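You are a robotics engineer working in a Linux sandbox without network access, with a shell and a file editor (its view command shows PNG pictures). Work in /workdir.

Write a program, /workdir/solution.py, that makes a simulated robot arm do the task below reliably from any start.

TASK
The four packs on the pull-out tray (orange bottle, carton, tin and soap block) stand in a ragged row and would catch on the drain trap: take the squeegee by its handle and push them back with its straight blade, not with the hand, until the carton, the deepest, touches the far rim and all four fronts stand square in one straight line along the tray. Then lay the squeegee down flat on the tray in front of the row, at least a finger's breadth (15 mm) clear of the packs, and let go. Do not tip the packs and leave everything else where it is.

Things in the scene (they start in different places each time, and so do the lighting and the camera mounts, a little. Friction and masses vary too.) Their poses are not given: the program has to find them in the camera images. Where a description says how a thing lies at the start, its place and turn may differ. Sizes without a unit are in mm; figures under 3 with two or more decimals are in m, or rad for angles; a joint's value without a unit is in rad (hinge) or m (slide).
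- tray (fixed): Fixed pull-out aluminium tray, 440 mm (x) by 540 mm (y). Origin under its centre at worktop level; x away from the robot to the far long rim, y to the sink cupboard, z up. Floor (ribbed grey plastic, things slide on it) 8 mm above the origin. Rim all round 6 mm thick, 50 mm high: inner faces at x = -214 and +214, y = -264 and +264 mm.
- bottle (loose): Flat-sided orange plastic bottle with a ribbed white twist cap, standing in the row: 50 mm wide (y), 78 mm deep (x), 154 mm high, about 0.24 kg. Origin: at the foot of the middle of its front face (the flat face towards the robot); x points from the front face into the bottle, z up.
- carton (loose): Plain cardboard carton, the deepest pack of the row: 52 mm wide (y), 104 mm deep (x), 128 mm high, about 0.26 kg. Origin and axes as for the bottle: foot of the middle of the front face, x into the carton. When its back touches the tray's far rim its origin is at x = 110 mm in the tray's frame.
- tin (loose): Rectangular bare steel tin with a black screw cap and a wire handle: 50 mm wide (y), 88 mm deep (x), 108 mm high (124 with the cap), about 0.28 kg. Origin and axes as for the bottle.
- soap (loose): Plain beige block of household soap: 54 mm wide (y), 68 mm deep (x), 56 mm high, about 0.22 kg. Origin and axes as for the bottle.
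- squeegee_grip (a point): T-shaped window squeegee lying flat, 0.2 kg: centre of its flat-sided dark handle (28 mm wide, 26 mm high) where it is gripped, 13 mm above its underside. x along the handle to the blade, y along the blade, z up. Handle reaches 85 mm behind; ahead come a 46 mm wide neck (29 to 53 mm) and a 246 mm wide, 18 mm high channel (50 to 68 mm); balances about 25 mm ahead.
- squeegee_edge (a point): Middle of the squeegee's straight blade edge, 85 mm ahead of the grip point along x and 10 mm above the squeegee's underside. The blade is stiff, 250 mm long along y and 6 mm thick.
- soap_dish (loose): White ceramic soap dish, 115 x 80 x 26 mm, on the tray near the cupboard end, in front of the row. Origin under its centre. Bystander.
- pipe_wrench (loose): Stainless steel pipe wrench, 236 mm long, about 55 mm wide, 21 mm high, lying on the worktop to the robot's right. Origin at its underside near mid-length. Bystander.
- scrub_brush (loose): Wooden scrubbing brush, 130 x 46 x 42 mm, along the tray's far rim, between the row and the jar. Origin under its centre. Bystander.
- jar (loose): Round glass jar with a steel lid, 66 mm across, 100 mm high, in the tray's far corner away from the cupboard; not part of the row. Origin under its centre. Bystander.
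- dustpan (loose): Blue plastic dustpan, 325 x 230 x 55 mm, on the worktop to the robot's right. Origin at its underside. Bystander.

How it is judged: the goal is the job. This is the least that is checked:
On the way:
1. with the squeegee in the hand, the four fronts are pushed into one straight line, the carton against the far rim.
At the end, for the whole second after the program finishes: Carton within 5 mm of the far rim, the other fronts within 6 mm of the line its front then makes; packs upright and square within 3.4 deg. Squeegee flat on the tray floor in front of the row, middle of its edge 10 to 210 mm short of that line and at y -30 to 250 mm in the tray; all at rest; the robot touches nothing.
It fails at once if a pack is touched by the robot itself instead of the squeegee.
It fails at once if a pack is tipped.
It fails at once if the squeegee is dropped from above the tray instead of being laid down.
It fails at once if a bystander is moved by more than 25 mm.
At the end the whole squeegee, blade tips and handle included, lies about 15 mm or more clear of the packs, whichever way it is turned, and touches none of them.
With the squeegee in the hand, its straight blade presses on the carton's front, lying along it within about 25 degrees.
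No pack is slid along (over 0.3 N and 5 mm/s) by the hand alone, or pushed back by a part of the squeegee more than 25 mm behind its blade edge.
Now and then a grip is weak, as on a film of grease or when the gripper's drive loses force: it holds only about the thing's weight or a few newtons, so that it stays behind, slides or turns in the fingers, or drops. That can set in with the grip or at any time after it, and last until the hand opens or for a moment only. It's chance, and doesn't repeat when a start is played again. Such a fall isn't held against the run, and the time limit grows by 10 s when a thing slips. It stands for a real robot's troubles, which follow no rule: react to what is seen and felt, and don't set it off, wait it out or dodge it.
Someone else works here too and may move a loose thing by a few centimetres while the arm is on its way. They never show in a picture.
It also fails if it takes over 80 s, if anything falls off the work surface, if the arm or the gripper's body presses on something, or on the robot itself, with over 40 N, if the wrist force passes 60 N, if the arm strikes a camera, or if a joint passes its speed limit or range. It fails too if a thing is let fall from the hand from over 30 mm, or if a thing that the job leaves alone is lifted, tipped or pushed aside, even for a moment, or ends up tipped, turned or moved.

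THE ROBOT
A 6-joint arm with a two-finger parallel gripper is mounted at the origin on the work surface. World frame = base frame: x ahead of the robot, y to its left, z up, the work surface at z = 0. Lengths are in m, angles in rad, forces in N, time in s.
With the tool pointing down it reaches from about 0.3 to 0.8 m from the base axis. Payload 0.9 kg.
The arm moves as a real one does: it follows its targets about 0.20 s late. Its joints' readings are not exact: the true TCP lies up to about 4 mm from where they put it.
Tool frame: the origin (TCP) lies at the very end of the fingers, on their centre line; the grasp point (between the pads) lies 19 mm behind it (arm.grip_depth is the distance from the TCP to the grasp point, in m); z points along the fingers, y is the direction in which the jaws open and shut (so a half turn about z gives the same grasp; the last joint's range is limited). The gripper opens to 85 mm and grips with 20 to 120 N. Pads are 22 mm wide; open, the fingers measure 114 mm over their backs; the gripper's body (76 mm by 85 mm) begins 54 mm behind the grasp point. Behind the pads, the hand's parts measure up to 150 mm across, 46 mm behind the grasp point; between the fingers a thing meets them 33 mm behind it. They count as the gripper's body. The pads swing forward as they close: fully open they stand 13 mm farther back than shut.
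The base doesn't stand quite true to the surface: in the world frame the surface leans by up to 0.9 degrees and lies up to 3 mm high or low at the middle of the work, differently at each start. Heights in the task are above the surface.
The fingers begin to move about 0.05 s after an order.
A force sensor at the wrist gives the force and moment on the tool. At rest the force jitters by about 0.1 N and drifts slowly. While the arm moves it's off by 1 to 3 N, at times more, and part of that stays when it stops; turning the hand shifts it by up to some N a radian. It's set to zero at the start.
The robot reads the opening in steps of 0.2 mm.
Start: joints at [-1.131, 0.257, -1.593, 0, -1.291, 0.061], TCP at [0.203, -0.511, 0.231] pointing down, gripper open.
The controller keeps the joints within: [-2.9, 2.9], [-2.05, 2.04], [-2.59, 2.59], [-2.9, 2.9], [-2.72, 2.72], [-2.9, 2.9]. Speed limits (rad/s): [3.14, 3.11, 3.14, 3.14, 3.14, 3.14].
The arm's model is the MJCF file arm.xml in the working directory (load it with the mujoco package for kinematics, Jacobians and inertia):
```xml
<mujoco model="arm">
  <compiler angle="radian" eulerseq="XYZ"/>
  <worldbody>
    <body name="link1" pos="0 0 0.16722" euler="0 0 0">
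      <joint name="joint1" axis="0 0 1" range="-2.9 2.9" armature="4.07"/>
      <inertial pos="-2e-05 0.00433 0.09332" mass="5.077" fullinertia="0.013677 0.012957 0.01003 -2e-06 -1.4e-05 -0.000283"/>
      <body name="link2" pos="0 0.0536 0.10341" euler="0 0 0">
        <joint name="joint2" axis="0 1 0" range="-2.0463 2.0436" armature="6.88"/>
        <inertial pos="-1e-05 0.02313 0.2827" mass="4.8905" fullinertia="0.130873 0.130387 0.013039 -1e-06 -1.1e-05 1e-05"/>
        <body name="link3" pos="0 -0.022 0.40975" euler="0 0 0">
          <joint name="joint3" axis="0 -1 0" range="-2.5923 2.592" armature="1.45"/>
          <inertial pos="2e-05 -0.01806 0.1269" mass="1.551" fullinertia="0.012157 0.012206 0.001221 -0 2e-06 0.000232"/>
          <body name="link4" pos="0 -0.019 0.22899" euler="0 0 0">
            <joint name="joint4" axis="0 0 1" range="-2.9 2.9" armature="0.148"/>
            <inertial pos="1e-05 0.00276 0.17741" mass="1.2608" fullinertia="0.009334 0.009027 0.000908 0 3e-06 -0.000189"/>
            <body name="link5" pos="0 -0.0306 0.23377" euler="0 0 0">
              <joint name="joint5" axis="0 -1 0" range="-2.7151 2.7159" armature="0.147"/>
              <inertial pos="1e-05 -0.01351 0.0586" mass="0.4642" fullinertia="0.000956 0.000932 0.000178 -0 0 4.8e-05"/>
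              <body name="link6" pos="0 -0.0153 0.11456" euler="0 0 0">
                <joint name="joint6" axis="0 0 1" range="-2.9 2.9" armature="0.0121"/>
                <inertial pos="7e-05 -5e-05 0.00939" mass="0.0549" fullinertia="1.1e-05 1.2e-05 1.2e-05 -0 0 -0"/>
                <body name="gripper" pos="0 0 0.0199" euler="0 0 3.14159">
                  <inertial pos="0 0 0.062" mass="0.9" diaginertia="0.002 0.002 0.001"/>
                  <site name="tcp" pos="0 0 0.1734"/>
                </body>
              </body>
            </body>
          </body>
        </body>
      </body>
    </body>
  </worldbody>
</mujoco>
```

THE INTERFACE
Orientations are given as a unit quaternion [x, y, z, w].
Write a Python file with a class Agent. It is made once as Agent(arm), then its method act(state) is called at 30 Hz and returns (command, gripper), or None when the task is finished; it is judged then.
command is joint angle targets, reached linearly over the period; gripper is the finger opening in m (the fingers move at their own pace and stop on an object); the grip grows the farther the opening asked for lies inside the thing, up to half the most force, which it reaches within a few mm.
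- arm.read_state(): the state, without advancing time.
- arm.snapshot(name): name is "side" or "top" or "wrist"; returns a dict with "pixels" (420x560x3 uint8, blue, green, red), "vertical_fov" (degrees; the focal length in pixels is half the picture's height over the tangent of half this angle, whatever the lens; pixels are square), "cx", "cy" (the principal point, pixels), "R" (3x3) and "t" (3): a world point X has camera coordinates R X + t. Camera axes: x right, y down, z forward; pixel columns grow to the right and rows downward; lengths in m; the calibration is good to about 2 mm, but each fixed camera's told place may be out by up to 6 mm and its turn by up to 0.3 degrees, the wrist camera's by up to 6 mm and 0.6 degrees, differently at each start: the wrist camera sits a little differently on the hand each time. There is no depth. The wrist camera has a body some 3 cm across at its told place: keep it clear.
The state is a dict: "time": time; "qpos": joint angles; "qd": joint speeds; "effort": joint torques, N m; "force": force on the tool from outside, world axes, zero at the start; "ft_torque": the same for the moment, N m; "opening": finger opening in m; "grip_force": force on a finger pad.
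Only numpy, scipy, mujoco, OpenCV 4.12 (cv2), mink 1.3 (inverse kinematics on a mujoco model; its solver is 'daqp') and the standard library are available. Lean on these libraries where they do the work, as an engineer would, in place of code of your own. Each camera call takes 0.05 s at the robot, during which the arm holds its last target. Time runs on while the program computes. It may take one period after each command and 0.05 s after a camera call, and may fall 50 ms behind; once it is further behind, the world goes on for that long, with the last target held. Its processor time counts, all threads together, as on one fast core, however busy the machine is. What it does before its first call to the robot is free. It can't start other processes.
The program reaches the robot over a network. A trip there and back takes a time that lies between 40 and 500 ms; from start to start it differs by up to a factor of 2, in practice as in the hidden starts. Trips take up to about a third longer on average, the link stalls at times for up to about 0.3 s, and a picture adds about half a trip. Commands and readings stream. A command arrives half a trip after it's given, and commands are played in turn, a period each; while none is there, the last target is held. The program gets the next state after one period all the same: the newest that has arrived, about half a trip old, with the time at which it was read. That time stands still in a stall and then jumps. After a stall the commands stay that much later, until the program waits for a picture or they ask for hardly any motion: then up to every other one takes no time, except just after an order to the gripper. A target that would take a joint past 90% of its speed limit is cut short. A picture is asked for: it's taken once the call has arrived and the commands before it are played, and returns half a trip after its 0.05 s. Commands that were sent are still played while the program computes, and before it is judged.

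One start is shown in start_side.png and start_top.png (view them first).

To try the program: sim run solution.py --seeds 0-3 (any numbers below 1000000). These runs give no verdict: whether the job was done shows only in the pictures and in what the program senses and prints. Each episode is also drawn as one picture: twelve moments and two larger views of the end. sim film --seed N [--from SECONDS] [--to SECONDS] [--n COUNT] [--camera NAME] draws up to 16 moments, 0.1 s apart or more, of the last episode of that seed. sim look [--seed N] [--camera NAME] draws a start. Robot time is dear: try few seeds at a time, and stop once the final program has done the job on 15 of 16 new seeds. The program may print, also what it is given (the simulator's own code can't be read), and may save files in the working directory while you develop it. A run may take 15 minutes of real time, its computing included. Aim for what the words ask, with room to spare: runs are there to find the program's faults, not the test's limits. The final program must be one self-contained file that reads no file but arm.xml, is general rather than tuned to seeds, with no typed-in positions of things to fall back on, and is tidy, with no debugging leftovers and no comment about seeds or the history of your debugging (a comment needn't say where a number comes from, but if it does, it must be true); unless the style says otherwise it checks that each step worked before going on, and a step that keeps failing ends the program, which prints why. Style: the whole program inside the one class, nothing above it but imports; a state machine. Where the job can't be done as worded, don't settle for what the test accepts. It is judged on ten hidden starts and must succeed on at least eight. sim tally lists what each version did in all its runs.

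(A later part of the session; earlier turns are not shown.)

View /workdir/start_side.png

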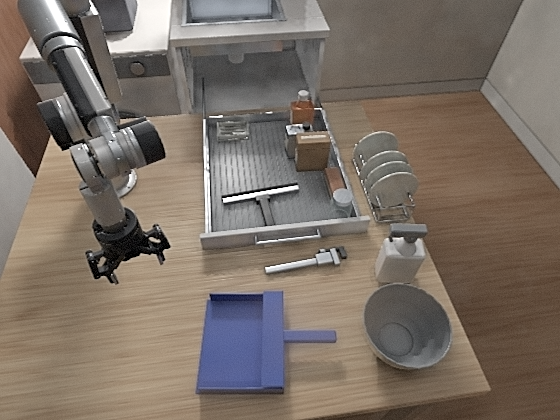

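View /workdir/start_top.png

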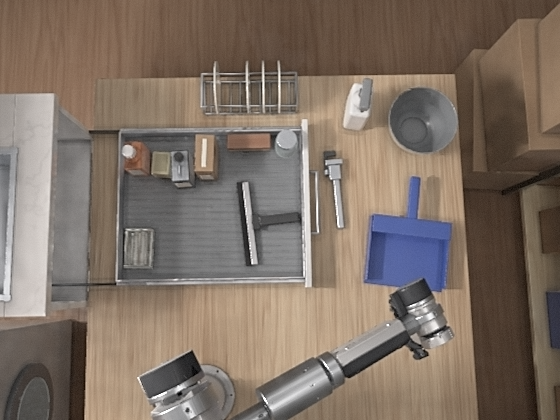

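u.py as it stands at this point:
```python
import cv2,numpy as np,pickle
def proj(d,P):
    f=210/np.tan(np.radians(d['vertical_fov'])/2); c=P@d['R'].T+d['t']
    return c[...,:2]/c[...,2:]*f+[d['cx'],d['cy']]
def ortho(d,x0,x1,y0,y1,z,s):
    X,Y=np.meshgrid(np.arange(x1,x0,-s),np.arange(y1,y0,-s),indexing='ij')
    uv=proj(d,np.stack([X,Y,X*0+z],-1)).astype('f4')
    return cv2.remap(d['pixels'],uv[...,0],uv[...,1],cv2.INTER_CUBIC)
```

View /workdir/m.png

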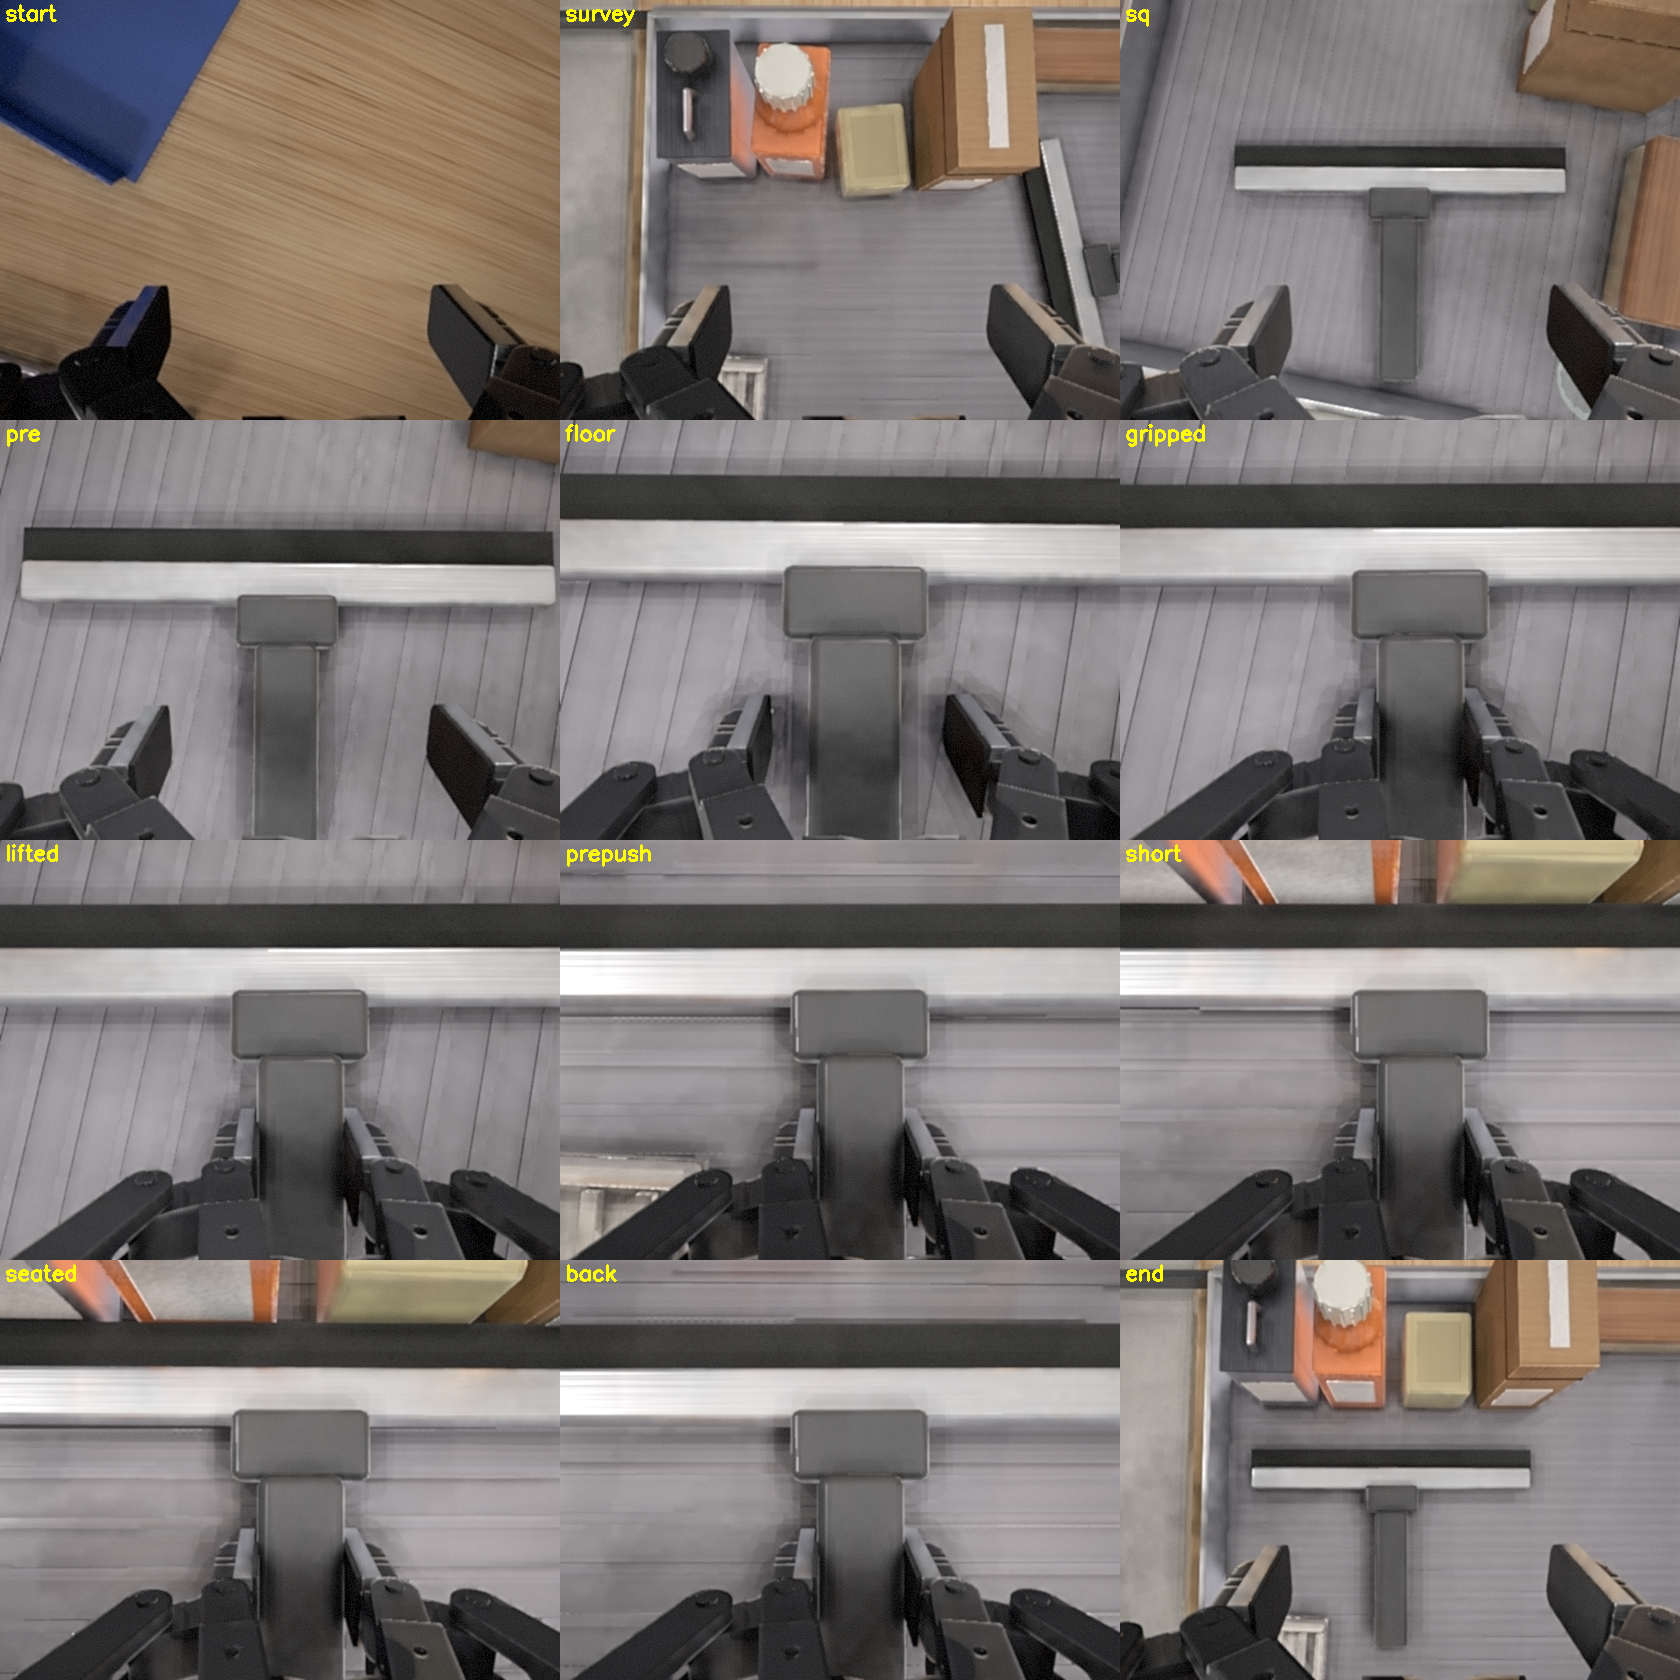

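```bash
cd /workdir; mkdir -p tops; for s in $(seq 1 12); do cp pics/look_$((s+6)).png tops/$s.png; done; for s in $(seq 13 36); do f=$(sim look --seed $s --camera top | awk '{print $2}'); cp $f tops/$s.png; done
python3 -c "
from u import *
import glob
L,T=pickle.load(open(glob.glob('data/exp_*')[0],'rb')); P=pickle.load(open('data/probe_0.pkl','rb'))
for d in (L[0],P[0],L[2],P[2]): print(d['vertical_fov'],d['cx'],d['cy'],-d['R'].T@d['t'],d['R'].round(3).tolist())
ims=[ortho(d,0.19,0.69,-0.28,0.36,0.03,0.001) for d in L if d['name']=='top']
cv2.imwrite('m.png',np.vstack([np.hstack(ims[:3]),np.hstack(ims[3:6])]))
ims=[cv2.resize(cv2.imread(f'tops/{s}.png')[80:320,70:360],None,fx=1.3,fy=1.3,interpolation=cv2.INTER_CUBIC) for s in range(13,37)]
cv2.imwrite('m2.png',np.vstack([np.hstack(ims[i:i+4]) for i in range(0,24,4)]))
"
```

View /workdir/m.png

View /workdir/m2.png

```text
43.827870028691734 277.0886805981344 212.79519777867793 [ 0.28727926 -0.20150463  1.54077413] [[0.023, -1.0, -0.008], [-0.988, -0.022, -0.151], [0.151, 0.011, -0.989]]
43.827870028691734 277.0886805981344 212.79519777867793 [ 0.3049633  -0.19372728  1.54310345] [[-0.02, -1.0, -0.004], [-0.988, 0.02, -0.15], [0.15, 0.001, -0.989]]
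52.51475769840572 269.482775805477 213.6906794026019 [ 0.23701023 -0.57233414  0.3724239 ] [[-0.929, -0.37, 0.001], [-0.356, 0.893, 0.276], [-0.103, 0.256, -0.961]]
52.51475769840572 269.482775805477 213.6906794026019 [ 0.23708279 -0.57250847  0.37275827] [[-0.929, -0.37, 0.001], [-0.356, 0.893, 0.275], [-0.103, 0.255, -0.961]]
```

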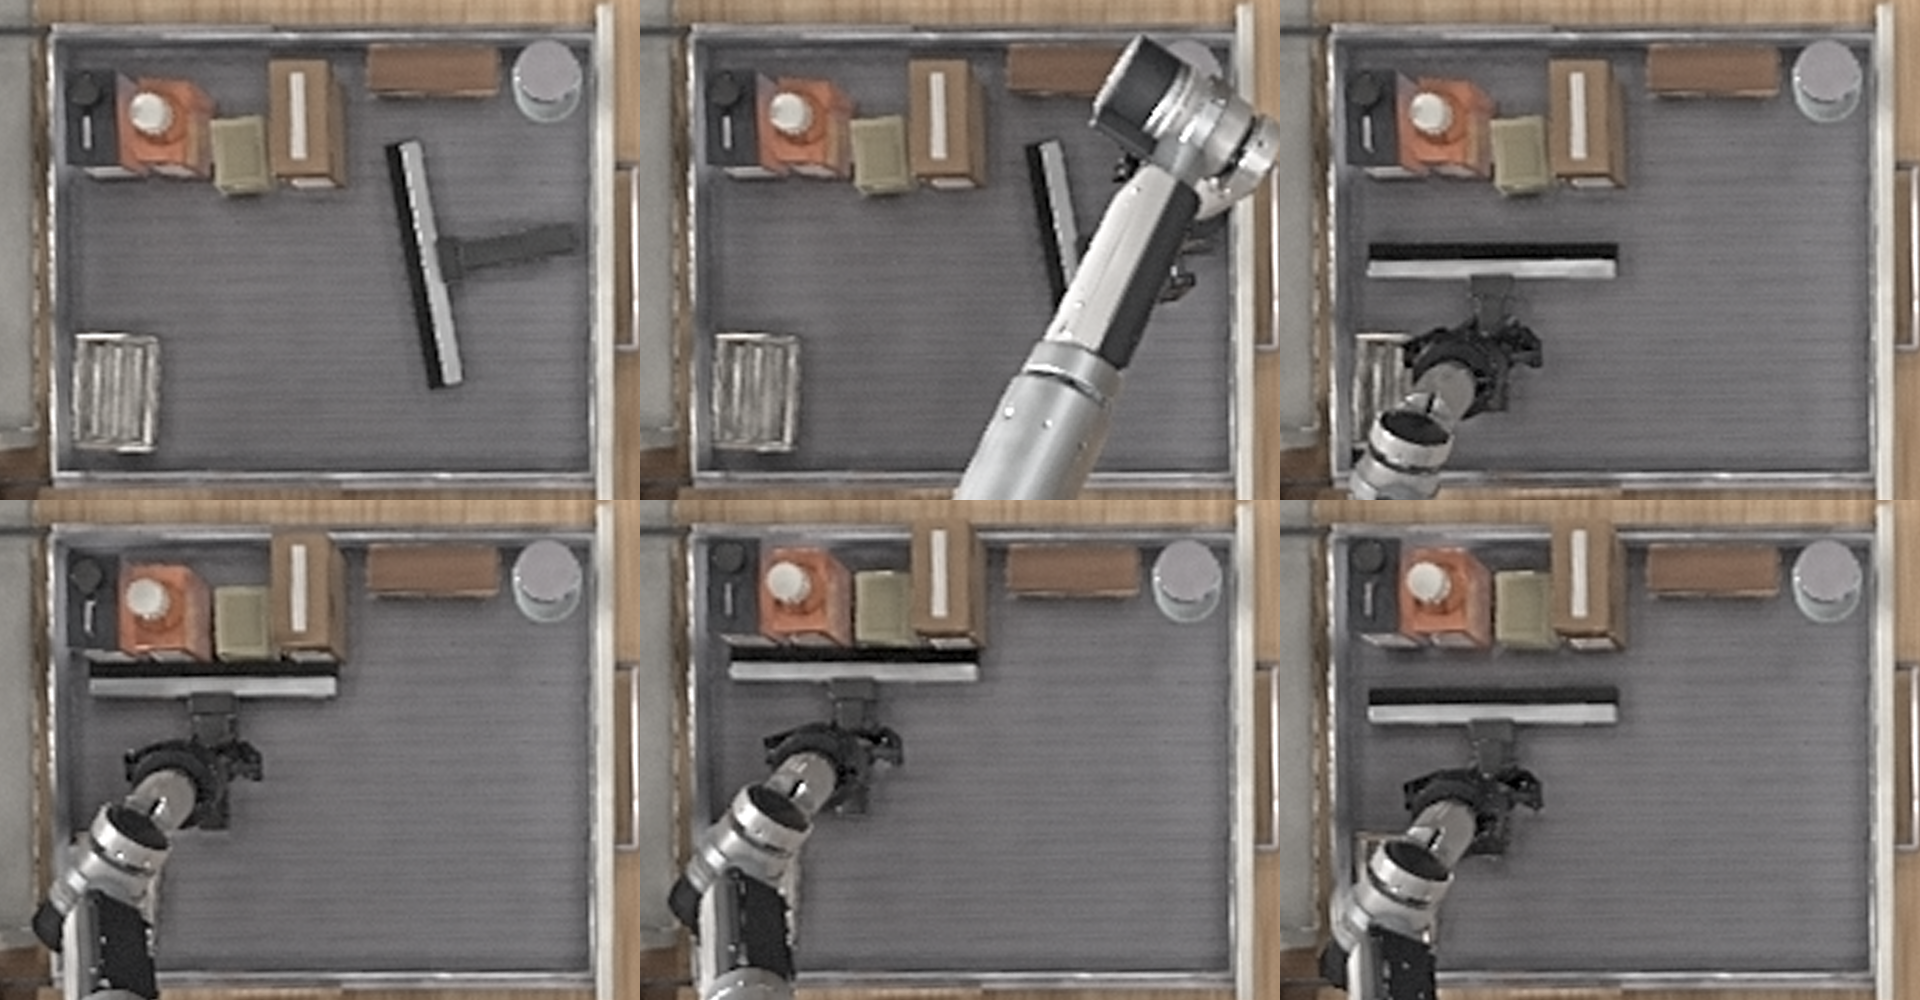

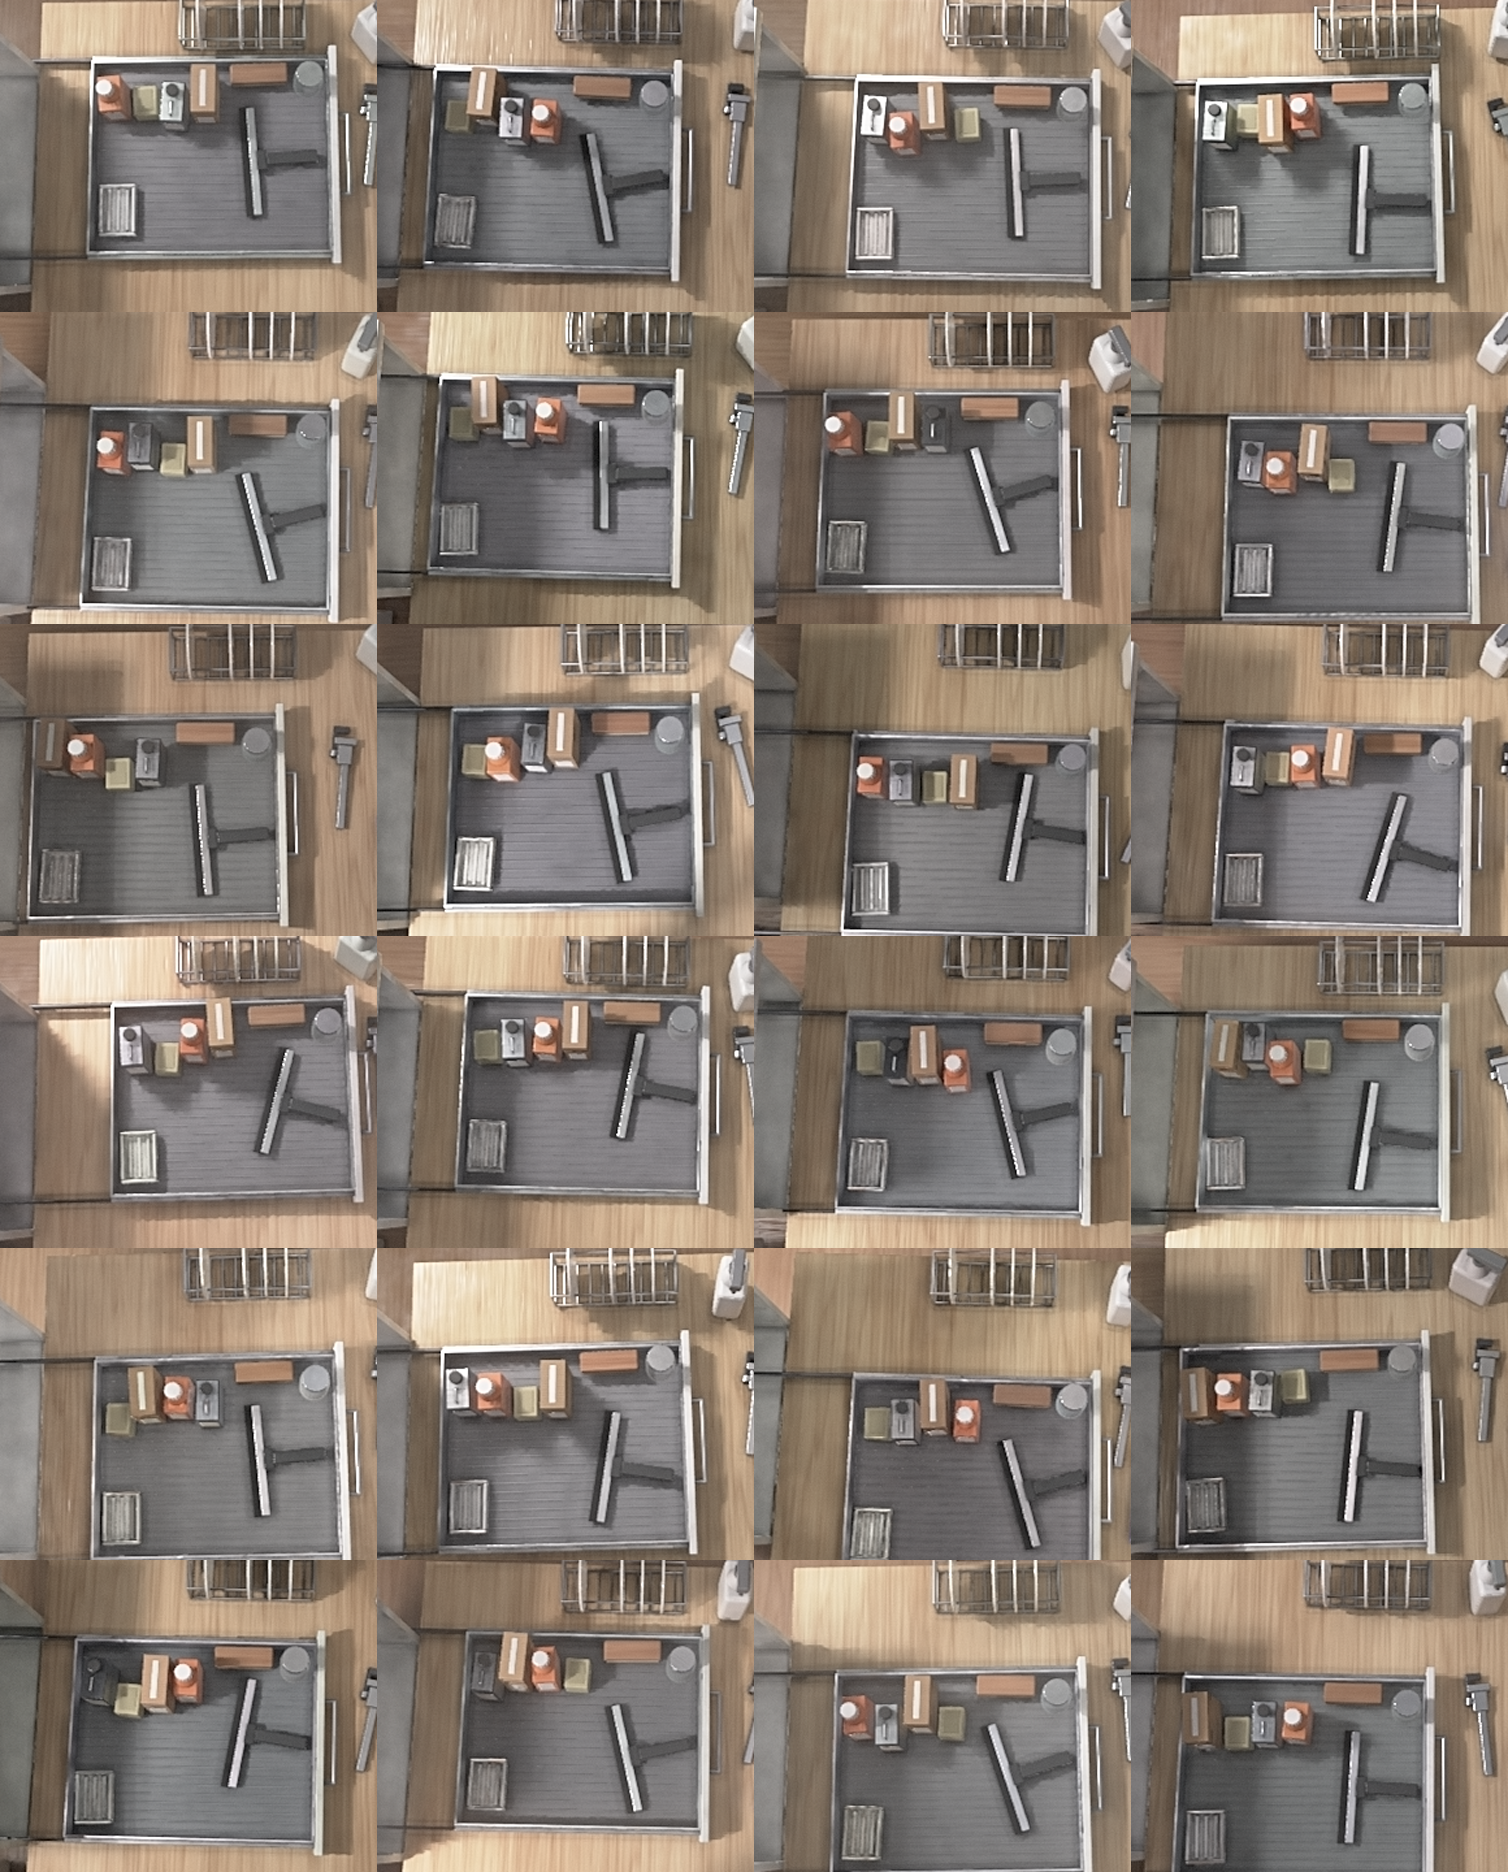

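```bash
cd /workdir; python3 -c "
from u import *
import glob
L,T=pickle.load(open(glob.glob('data/exp_*')[0],'rb'))
W={d['tag']:d for d in L if d['name']=='wrist'}
z=lambda im:cv2.resize(im,None,fx=3.6,fy=3.6,interpolation=cv2.INTER_CUBIC)
a=z(W['survey']['pixels'][0:210,70:500]); b=z(W['end']['pixels'][0:160,70:500]); c=z(W['sq']['pixels'][270:420,70:500])
cv2.imwrite('m.png',np.vstack([a,b,c]))
for k in ('survey','end'): d=W[k]; print(-d['R'].T@d['t'])
"
```

View /workdir/m.png

```text
[0.44855854 0.15392936 0.3970882 ]
[0.44862251 0.15457503 0.39667331]
```

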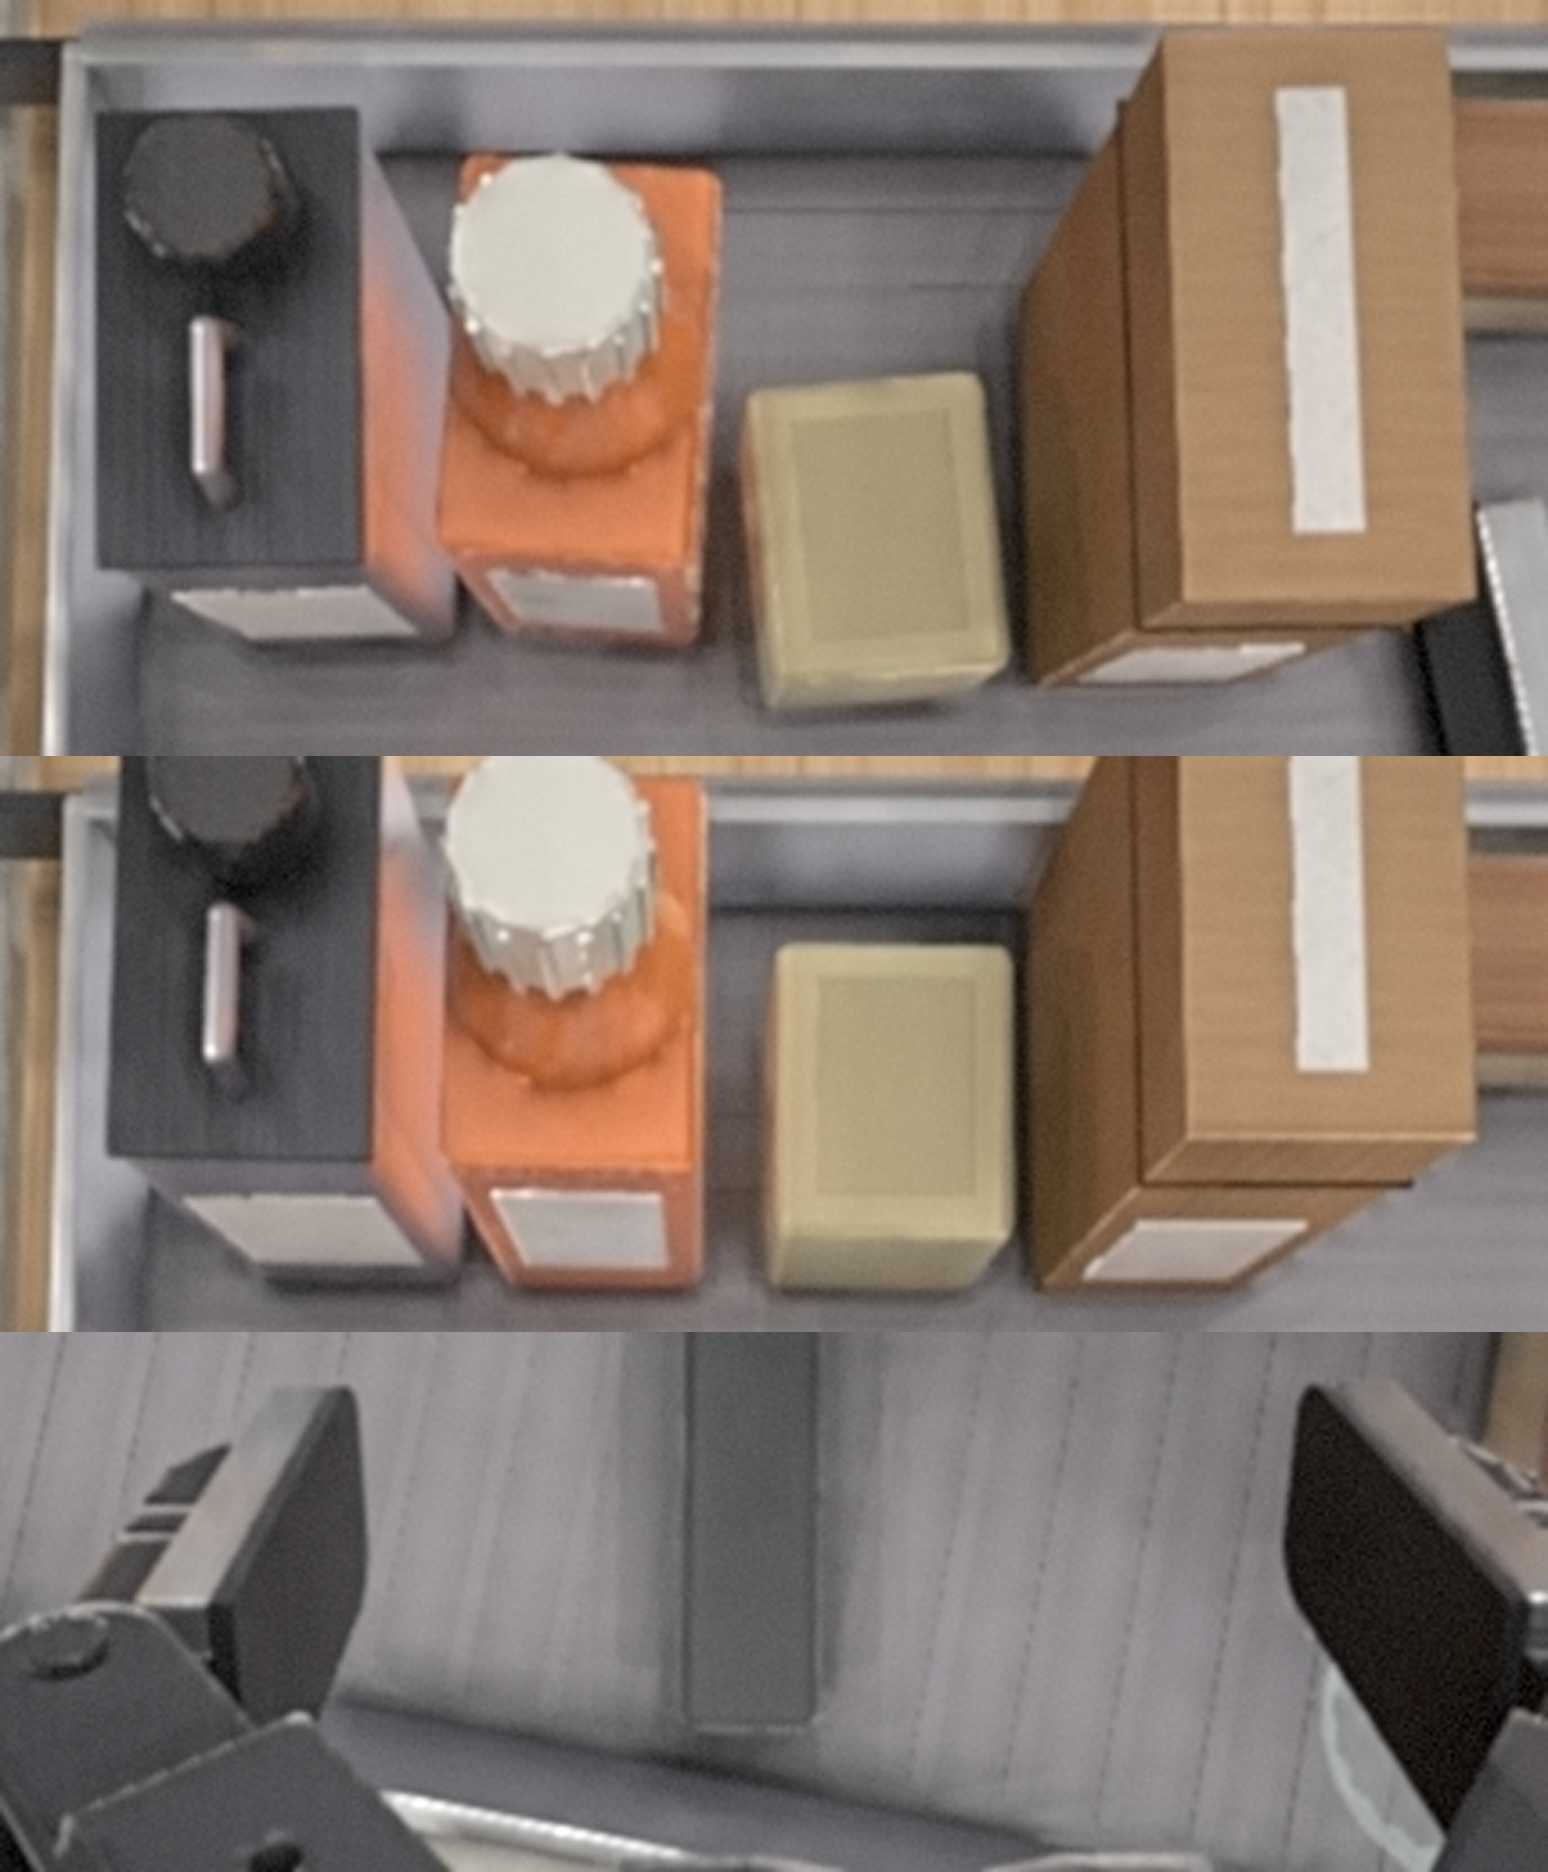

